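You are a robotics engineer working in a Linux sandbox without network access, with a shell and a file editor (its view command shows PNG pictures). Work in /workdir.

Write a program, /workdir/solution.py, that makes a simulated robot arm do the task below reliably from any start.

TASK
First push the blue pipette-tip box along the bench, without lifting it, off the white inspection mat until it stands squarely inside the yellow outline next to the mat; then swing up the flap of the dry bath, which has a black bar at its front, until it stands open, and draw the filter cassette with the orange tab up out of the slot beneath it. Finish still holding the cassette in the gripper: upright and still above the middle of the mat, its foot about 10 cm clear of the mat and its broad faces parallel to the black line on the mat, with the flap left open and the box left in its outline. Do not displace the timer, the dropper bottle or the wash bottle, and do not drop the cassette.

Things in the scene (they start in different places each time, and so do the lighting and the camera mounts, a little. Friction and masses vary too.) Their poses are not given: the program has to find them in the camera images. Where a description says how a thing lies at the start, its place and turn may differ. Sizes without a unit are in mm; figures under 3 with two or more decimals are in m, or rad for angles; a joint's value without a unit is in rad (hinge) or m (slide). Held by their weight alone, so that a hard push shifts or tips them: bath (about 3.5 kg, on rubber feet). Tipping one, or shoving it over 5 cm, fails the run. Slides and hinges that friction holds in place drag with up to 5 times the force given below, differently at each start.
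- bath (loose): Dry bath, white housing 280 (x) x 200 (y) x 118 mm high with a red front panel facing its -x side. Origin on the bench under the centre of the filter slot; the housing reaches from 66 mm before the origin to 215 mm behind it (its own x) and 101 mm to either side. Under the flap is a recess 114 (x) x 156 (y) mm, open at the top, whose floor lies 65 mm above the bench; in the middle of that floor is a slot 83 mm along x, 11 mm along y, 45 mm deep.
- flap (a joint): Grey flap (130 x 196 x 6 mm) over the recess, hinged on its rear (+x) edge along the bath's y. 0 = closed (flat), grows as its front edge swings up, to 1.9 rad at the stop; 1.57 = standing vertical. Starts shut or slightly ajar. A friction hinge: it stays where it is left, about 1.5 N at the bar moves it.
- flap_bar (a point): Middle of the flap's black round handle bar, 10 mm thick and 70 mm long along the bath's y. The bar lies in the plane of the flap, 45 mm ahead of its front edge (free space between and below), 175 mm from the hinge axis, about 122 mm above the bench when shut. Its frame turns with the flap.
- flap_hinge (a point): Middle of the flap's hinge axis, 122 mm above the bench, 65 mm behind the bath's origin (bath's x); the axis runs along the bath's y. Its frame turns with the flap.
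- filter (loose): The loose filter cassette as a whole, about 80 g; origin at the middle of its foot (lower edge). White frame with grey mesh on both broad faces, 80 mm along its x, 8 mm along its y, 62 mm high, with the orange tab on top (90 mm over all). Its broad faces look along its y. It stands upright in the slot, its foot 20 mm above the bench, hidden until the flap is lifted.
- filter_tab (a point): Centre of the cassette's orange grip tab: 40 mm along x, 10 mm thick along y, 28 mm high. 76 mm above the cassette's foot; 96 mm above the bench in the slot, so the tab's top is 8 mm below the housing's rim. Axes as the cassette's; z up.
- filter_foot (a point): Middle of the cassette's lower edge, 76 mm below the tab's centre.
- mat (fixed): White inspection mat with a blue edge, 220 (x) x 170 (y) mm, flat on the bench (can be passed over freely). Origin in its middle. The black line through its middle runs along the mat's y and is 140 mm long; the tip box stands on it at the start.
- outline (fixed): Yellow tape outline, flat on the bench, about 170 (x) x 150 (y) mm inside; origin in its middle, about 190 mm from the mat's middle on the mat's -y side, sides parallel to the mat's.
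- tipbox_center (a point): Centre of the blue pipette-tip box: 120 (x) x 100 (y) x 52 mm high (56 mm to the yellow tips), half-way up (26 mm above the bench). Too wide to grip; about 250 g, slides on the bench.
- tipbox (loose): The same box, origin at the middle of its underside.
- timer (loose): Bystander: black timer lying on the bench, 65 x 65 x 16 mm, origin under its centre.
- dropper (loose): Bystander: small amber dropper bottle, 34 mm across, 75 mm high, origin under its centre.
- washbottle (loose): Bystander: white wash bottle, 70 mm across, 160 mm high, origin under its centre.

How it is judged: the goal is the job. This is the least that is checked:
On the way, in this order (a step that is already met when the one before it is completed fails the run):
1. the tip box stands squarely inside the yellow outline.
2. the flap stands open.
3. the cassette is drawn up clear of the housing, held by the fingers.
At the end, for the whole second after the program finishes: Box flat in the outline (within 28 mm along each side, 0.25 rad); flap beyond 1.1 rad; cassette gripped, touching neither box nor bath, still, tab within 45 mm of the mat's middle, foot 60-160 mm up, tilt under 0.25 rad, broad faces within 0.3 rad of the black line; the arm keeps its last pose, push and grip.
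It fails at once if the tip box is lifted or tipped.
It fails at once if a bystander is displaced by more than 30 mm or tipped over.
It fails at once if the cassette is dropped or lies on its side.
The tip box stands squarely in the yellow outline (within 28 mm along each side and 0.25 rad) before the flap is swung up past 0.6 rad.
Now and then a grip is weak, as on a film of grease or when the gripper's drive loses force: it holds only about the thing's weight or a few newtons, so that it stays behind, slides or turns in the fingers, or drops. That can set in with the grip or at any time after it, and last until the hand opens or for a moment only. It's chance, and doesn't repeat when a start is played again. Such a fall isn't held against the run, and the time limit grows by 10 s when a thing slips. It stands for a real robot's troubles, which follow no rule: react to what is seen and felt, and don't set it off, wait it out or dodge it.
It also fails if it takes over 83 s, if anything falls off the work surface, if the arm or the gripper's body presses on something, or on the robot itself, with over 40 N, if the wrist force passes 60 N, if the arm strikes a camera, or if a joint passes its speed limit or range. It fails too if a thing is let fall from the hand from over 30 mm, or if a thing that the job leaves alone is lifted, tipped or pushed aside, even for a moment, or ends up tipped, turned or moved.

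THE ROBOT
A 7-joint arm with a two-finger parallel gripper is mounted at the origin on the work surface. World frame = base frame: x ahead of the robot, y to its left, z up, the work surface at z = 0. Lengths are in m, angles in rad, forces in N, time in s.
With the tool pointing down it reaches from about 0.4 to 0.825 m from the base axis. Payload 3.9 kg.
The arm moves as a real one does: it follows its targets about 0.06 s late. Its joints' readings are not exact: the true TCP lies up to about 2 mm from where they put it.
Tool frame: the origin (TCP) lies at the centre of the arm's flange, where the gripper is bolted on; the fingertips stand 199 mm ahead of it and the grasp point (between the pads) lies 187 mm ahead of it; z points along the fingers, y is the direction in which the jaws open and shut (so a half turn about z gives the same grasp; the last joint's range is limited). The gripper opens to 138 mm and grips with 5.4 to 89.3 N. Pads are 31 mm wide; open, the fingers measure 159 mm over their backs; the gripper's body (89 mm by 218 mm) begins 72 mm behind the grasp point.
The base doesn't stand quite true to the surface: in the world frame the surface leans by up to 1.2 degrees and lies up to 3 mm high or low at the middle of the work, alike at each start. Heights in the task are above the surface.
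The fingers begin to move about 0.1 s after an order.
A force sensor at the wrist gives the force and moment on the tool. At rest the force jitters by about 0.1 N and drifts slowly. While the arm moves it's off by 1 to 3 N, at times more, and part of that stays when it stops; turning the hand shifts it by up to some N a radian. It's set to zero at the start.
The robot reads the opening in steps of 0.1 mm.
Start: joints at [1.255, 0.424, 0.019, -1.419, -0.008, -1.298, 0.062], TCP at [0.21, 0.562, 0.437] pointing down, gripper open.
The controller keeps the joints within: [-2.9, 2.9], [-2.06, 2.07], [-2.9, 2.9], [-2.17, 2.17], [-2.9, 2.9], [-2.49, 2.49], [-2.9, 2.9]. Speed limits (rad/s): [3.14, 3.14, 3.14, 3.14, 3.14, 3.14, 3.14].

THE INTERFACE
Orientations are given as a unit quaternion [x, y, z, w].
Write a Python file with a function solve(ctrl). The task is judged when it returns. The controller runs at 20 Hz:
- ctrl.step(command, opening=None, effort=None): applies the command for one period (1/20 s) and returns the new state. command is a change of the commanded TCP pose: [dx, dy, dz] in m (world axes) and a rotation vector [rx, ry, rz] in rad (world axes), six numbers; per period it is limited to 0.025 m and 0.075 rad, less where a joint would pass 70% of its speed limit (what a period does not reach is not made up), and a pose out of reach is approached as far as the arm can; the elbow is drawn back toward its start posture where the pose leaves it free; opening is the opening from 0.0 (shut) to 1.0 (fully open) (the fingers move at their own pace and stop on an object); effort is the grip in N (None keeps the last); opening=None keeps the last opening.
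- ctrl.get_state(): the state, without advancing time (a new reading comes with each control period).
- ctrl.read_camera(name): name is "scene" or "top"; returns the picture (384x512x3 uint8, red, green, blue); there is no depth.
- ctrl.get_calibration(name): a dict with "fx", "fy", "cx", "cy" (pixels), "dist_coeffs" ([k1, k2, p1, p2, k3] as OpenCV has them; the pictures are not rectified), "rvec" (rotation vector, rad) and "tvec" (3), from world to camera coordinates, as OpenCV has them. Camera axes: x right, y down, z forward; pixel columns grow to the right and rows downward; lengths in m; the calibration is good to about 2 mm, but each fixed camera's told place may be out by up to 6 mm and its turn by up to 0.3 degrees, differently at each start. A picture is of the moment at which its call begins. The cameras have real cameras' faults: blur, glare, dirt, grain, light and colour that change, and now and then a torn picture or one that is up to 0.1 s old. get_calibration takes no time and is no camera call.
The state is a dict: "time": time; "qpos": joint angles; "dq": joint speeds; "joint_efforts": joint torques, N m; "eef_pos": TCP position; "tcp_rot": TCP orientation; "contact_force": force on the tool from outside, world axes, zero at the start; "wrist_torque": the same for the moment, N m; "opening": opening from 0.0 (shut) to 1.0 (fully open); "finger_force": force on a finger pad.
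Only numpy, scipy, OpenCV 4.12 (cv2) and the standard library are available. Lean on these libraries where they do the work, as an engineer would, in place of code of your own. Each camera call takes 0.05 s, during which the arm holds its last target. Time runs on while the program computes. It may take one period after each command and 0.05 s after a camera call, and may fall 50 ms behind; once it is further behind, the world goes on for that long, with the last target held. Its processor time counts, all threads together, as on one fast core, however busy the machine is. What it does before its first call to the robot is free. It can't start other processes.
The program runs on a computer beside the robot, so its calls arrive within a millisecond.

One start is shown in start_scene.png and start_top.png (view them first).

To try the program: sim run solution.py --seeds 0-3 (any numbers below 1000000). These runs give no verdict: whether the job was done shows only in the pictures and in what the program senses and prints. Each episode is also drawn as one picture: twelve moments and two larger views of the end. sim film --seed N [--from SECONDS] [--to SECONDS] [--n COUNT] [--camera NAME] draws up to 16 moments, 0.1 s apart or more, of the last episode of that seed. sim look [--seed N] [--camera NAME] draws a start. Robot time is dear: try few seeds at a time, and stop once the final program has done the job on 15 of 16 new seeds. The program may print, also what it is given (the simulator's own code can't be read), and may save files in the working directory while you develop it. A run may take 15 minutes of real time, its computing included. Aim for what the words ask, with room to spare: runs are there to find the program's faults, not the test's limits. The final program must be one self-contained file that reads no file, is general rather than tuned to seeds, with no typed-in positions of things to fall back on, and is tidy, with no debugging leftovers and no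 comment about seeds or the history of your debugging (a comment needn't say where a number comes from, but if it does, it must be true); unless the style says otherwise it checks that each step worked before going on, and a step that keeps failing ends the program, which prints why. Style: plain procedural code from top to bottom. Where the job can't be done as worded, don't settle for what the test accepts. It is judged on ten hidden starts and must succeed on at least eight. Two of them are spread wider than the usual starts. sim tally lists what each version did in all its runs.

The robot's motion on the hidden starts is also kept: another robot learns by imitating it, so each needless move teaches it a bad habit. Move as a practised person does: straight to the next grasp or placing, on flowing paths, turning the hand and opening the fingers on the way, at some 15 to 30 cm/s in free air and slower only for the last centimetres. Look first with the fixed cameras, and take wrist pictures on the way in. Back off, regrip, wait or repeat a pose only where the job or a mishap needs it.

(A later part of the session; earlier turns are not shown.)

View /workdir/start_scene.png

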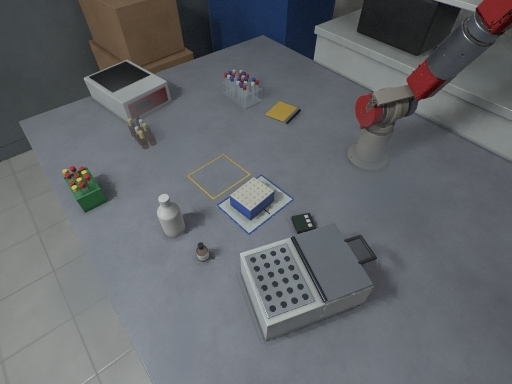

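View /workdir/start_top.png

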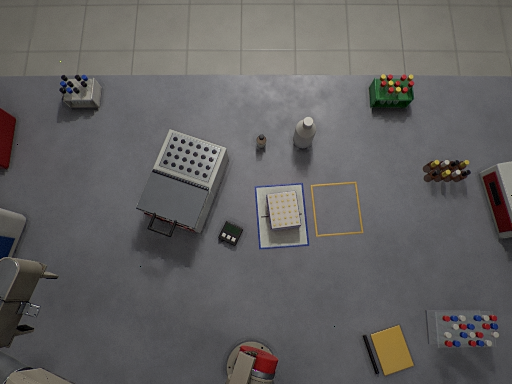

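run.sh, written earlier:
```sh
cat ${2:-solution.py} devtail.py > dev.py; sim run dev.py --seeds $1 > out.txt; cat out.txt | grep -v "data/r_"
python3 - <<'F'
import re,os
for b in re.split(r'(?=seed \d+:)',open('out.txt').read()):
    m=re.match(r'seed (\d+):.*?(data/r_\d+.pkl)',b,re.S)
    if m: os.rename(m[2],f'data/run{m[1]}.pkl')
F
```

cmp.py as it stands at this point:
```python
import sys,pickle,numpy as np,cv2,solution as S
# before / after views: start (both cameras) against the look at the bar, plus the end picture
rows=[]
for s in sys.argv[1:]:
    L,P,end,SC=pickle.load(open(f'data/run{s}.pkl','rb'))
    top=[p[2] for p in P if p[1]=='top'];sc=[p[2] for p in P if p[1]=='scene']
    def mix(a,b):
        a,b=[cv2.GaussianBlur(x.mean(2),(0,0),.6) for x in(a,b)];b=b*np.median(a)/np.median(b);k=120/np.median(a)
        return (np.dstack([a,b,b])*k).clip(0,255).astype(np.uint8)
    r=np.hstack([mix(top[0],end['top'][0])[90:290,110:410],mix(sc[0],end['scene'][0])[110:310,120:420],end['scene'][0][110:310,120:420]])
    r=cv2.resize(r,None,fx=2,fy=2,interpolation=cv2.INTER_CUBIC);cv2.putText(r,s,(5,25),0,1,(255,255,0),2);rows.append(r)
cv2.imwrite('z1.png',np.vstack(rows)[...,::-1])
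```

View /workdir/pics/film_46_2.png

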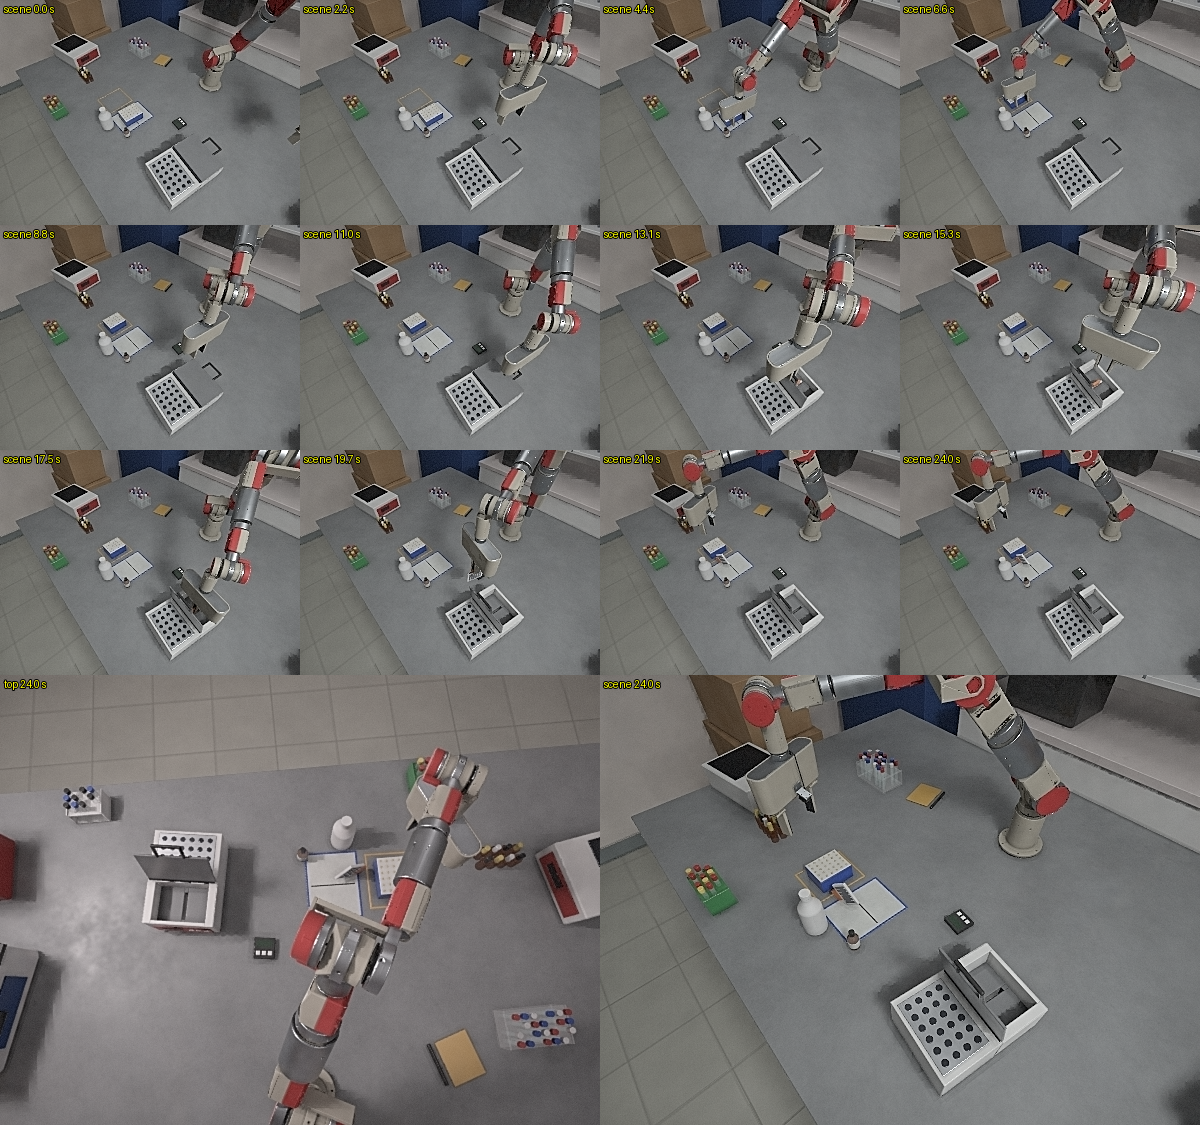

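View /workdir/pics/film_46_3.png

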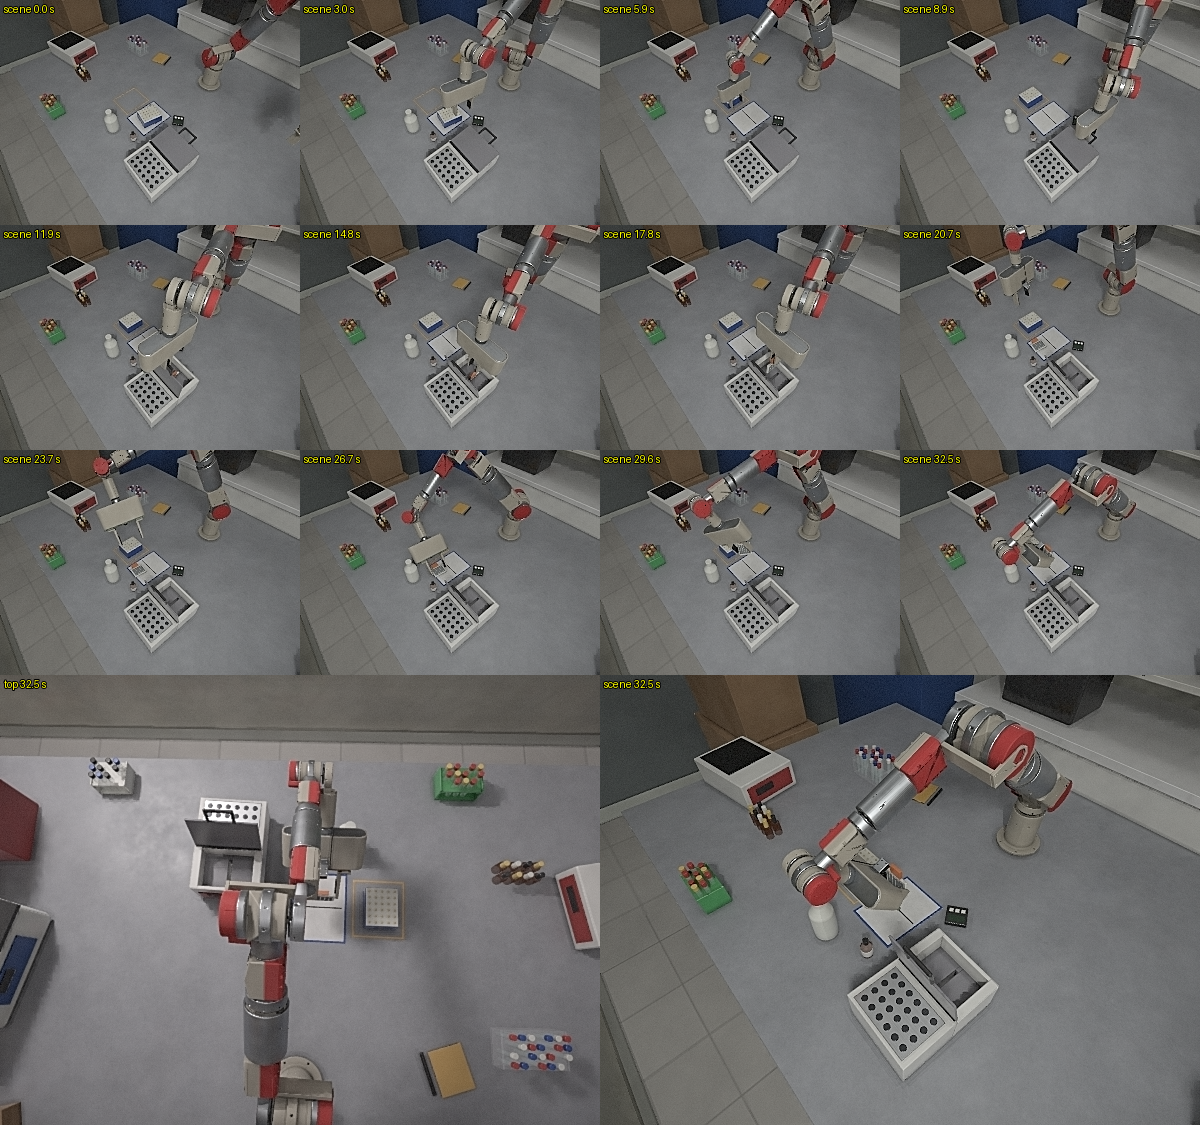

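```bash
cd /workdir; bash run.sh 4,6 "('drop','arm.effort==50 and .16<arm.pose[2]<.1765 and arm.pose[1]<0')" | grep -v "\[move\|q range"; bash run.sh 7,8 "('drop','arm.effort==50 and .2<arm.pose[2]<.225 and arm.pose[1]<.1')" | grep -v "\[move\|q range"
cat > dr.py <<'E'
import sys,pickle,numpy as np,cv2
rows=[]
for s in sys.argv[1:]:
    L,P,end,SC=pickle.load(open(f'data/run{s}.pkl','rb'))
    top=[p[2] for p in P if p[1]=='top'];sc=[p[2] for p in P if p[1]=='scene']
    r=np.hstack([top[3][130:280,170:380],sc[3][130:280,150:360],end['scene'][0][110:260,150:360]])
    r=cv2.resize(r,None,fx=3,fy=3,interpolation=cv2.INTER_CUBIC);cv2.putText(r,s,(5,25),0,1,(255,255,0),2);rows.append(r)
cv2.imwrite('z1.png',np.vstack(rows)[...,::-1])
E
python3 dr.py 2 4 6 7 8
```

View /workdir/z1.png

```text
seed 4: ran (30.08 s, 0.48 s of it while the program computed)
  peaks (forces smoothed over 0.04 s; joint_speed as a share of its limit): {'wrist_N': 15.3, 'joint_speed': 0.37}
    box -1, -3 mm and 0.02 rad from the outline's middle
      [grip 8.91-9.56 -> True Fmax 6.2 moved [ 0.7 -0.3  0. ] gap 9.5 ff 22.0]
      [swing_flap 9.56-12.16 -> True Fmax 7.7 moved [195.  -67.4 154. ] gap 9.5 ff 22.0]
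      [grip 15.36-15.96 -> True Fmax 2.0 moved [0. 0. 0.] gap 9.8 ff 49.9]
      INJECT ('drop', 'arm.effort==50 and .16<arm.pose[2]<.1765 and arm.pose[1]<0') 19.2083
      [carry 15.96-19.36 -> False Fmax 5.1 moved [ -74.5 -308.1   79.9] gap 15.7 ff 0.0]
    the cassette is not in the fingers; looking for it
    slot -0.08270989056312486
    lying [ 0.12885275  0.05832232 -3.12055106] 0.48943785995926203
      [grip 25.22-25.97 -> False Fmax 12.7 moved [0. 0. 0.] gap 40.6 ff 4.1]
    the cassette is not in the fingers; looking for it
    slot -0.10104829271823848
    lying [-0.02754218 -0.10797828 -3.13140641] 0.503050257833377
    stopped: the fallen cassette lies where the hand cannot grasp it
seed 6: ran (50.88 s, 0.62 s of it while the program computed)
  peaks (forces smoothed over 0.04 s; joint_speed as a share of its limit): {'wrist_N': 17.31, 'joint_speed': 0.65}
    box 1, -1 mm and 0.01 rad from the outline's middle
      [grip 10.10-10.70 -> True Fmax 2.5 moved [0. 0. 0.] gap 9.4 ff 21.9]
      [swing_flap 10.70-13.35 -> True Fmax 6.0 moved [194.7  79.1 148.3] gap 8.7 ff 22.1]
      [grip 16.65-17.25 -> True Fmax 3.6 moved [0. 0. 0.] gap 9.8 ff 50.0]
      INJECT ('drop', 'arm.effort==50 and .16<arm.pose[2]<.1765 and arm.pose[1]<0') 21.15
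      [carry 17.25-21.30 -> False Fmax 5.0 moved [ -10.1 -510.4   79.9] gap 15.7 ff 0.0]
    the cassette is not in the fingers; looking for it
    slot 0.08474432040245897
    lying [ 0.1281058   0.05419951 -3.12854553] 0.5151523629815811
      [grip 27.06-27.81 -> False Fmax 15.3 moved [0.  0.2 0. ] gap 40.6 ff 7.8]
    the cassette is not in the fingers; looking for it
    slot -0.01670788130841941
    lying [ 0.12802316  0.06029902 -3.13557735] 0.5164607246399271
      [grip 34.22-34.97 -> False Fmax 12.3 moved [0. 0. 0.] gap 40.6 ff 5.7]
    the cassette is not in the fingers; looking for it
    slot -0.12881987915650325
    lying [ 0.12822073  0.05452078 -3.12295129] 0.5114213963915162
      [grip 41.37-42.12 -> False Fmax 13.2 moved [0. 0. 0.] gap 40.6 ff 5.6]
    the cassette is not in the fingers; looking for it
    slot 0.1858324519175465
    lying [ 0.12824407  0.06041176 -3.13315907] 0.5188855150695353
      [grip 48.52-49.27 -> False Fmax 12.2 moved [0. 0. 0.] gap 40.6 ff 5.5]
    stopped: the cassette does not stay in the fingers
seed 4 drawn, picture: /workdir/pics/film_48_4.png
seed 6 drawn, picture: /workdir/pics/film_48_6.png
2 run
seed 7: ran (44.18 s, 0.47 s of it while the program computed)
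  peaks (forces smoothed over 0.04 s; joint_speed as a share of its limit): {'wrist_N': 14.14, 'joint_speed': 0.43}
    box 0, 0 mm and 0.01 rad from the outline's middle
      [grip 9.92-10.57 -> True Fmax 5.1 moved [ 0.4 -0.1  0. ] gap 9.4 ff 22.0]
      [swing_flap 10.57-13.22 -> True Fmax 9.0 moved [200.7 -61.5 159.2] gap 9.5 ff 22.0]
      [grip 16.47-17.07 -> True Fmax 1.2 moved [0. 0. 0.] gap 9.8 ff 50.0]
      INJECT ('drop', 'arm.effort==50 and .2<arm.pose[2]<.225 and arm.pose[1]<.1') 19.3167
      [carry 17.07-19.47 -> False Fmax 4.4 moved [ -77.8 -187.9  124.7] gap 15.7 ff 0.0]
    the cassette is not in the fingers; looking for it
    slot 0.005138139854096735
    lying [ 0.06747451  0.18299578 -2.34649923] 0.9712276820259789
      [grip 25.93-26.52 -> True Fmax 9.7 moved [-0.1  0.1  0. ] gap 79.8 ff 60.6]
      [carry 26.52-30.98 -> True Fmax 12.1 moved [ -80.5 -167.6   18.8] gap 79.6 ff 60.0]
    the cassette is not in the fingers; looking for it
    slot -0.14282059591649215
    lying [-0.00256686  0.01382949 -1.54933641] 0.97493147926168
      [grip 38.02-38.67 -> True Fmax 7.0 moved [-2.5  0.2  0. ] gap 79.0 ff 61.4]
      [carry 38.67-42.77 -> True Fmax 10.2 moved [ 19.3 -10.2 115.7] gap 79.0 ff 60.0]
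    done: the cassette is held above the mat
seed 8: ran (44.97 s, 0.47 s of it while the program computed)
  peaks (forces smoothed over 0.04 s; joint_speed as a share of its limit): {'wrist_N': 16.62, 'joint_speed': 0.47}
    box 2, -5 mm and 0.01 rad from the outline's middle
      [grip 9.16-9.76 -> True Fmax 2.1 moved [0. 0. 0.] gap 8.9 ff 21.2]
      [swing_flap 9.76-12.56 -> True Fmax 8.1 moved [210.7  13.8 165.8] gap 8.7 ff 22.2]
      [grip 15.86-16.66 -> True Fmax 2.9 moved [-0.1  1.   0. ] gap 9.8 ff 50.0]
      INJECT ('drop', 'arm.effort==50 and .2<arm.pose[2]<.225 and arm.pose[1]<.1') 18.9083
      [carry 16.66-19.06 -> False Fmax 5.9 moved [  -0.6 -183.9  122.4] gap 15.7 ff 0.0]
    the cassette is not in the fingers; looking for it
    slot 0.06166368568776141
    lying [ 0.04914886  0.11269736 -0.55070876] 0.9216008881477395
      [grip 24.97-25.57 -> True Fmax 12.0 moved [0. 0. 0.] gap 80.2 ff 61.2]
      [carry 25.57-29.62 -> True Fmax 14.3 moved [-66.2 -98.   18.7] gap 80.2 ff 59.3]
    the cassette is not in the fingers; looking for it
    slot 0.14965779388059572
    lying [ 0.00368377  0.00917927 -1.54628611] 0.809561029015172
      [grip 38.87-39.47 -> True Fmax 6.4 moved [-1.6  0.2  0. ] gap 79.0 ff 59.7]
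      [carry 39.47-43.57 -> True Fmax 7.1 moved [ 13.2  -4.6 116. ] gap 79.0 ff 59.8]
    done: the cassette is held above the mat
seed 7 drawn, picture: /workdir/pics/film_50_7.png
seed 8 drawn, picture: /workdir/pics/film_50_8.png
2 run
```

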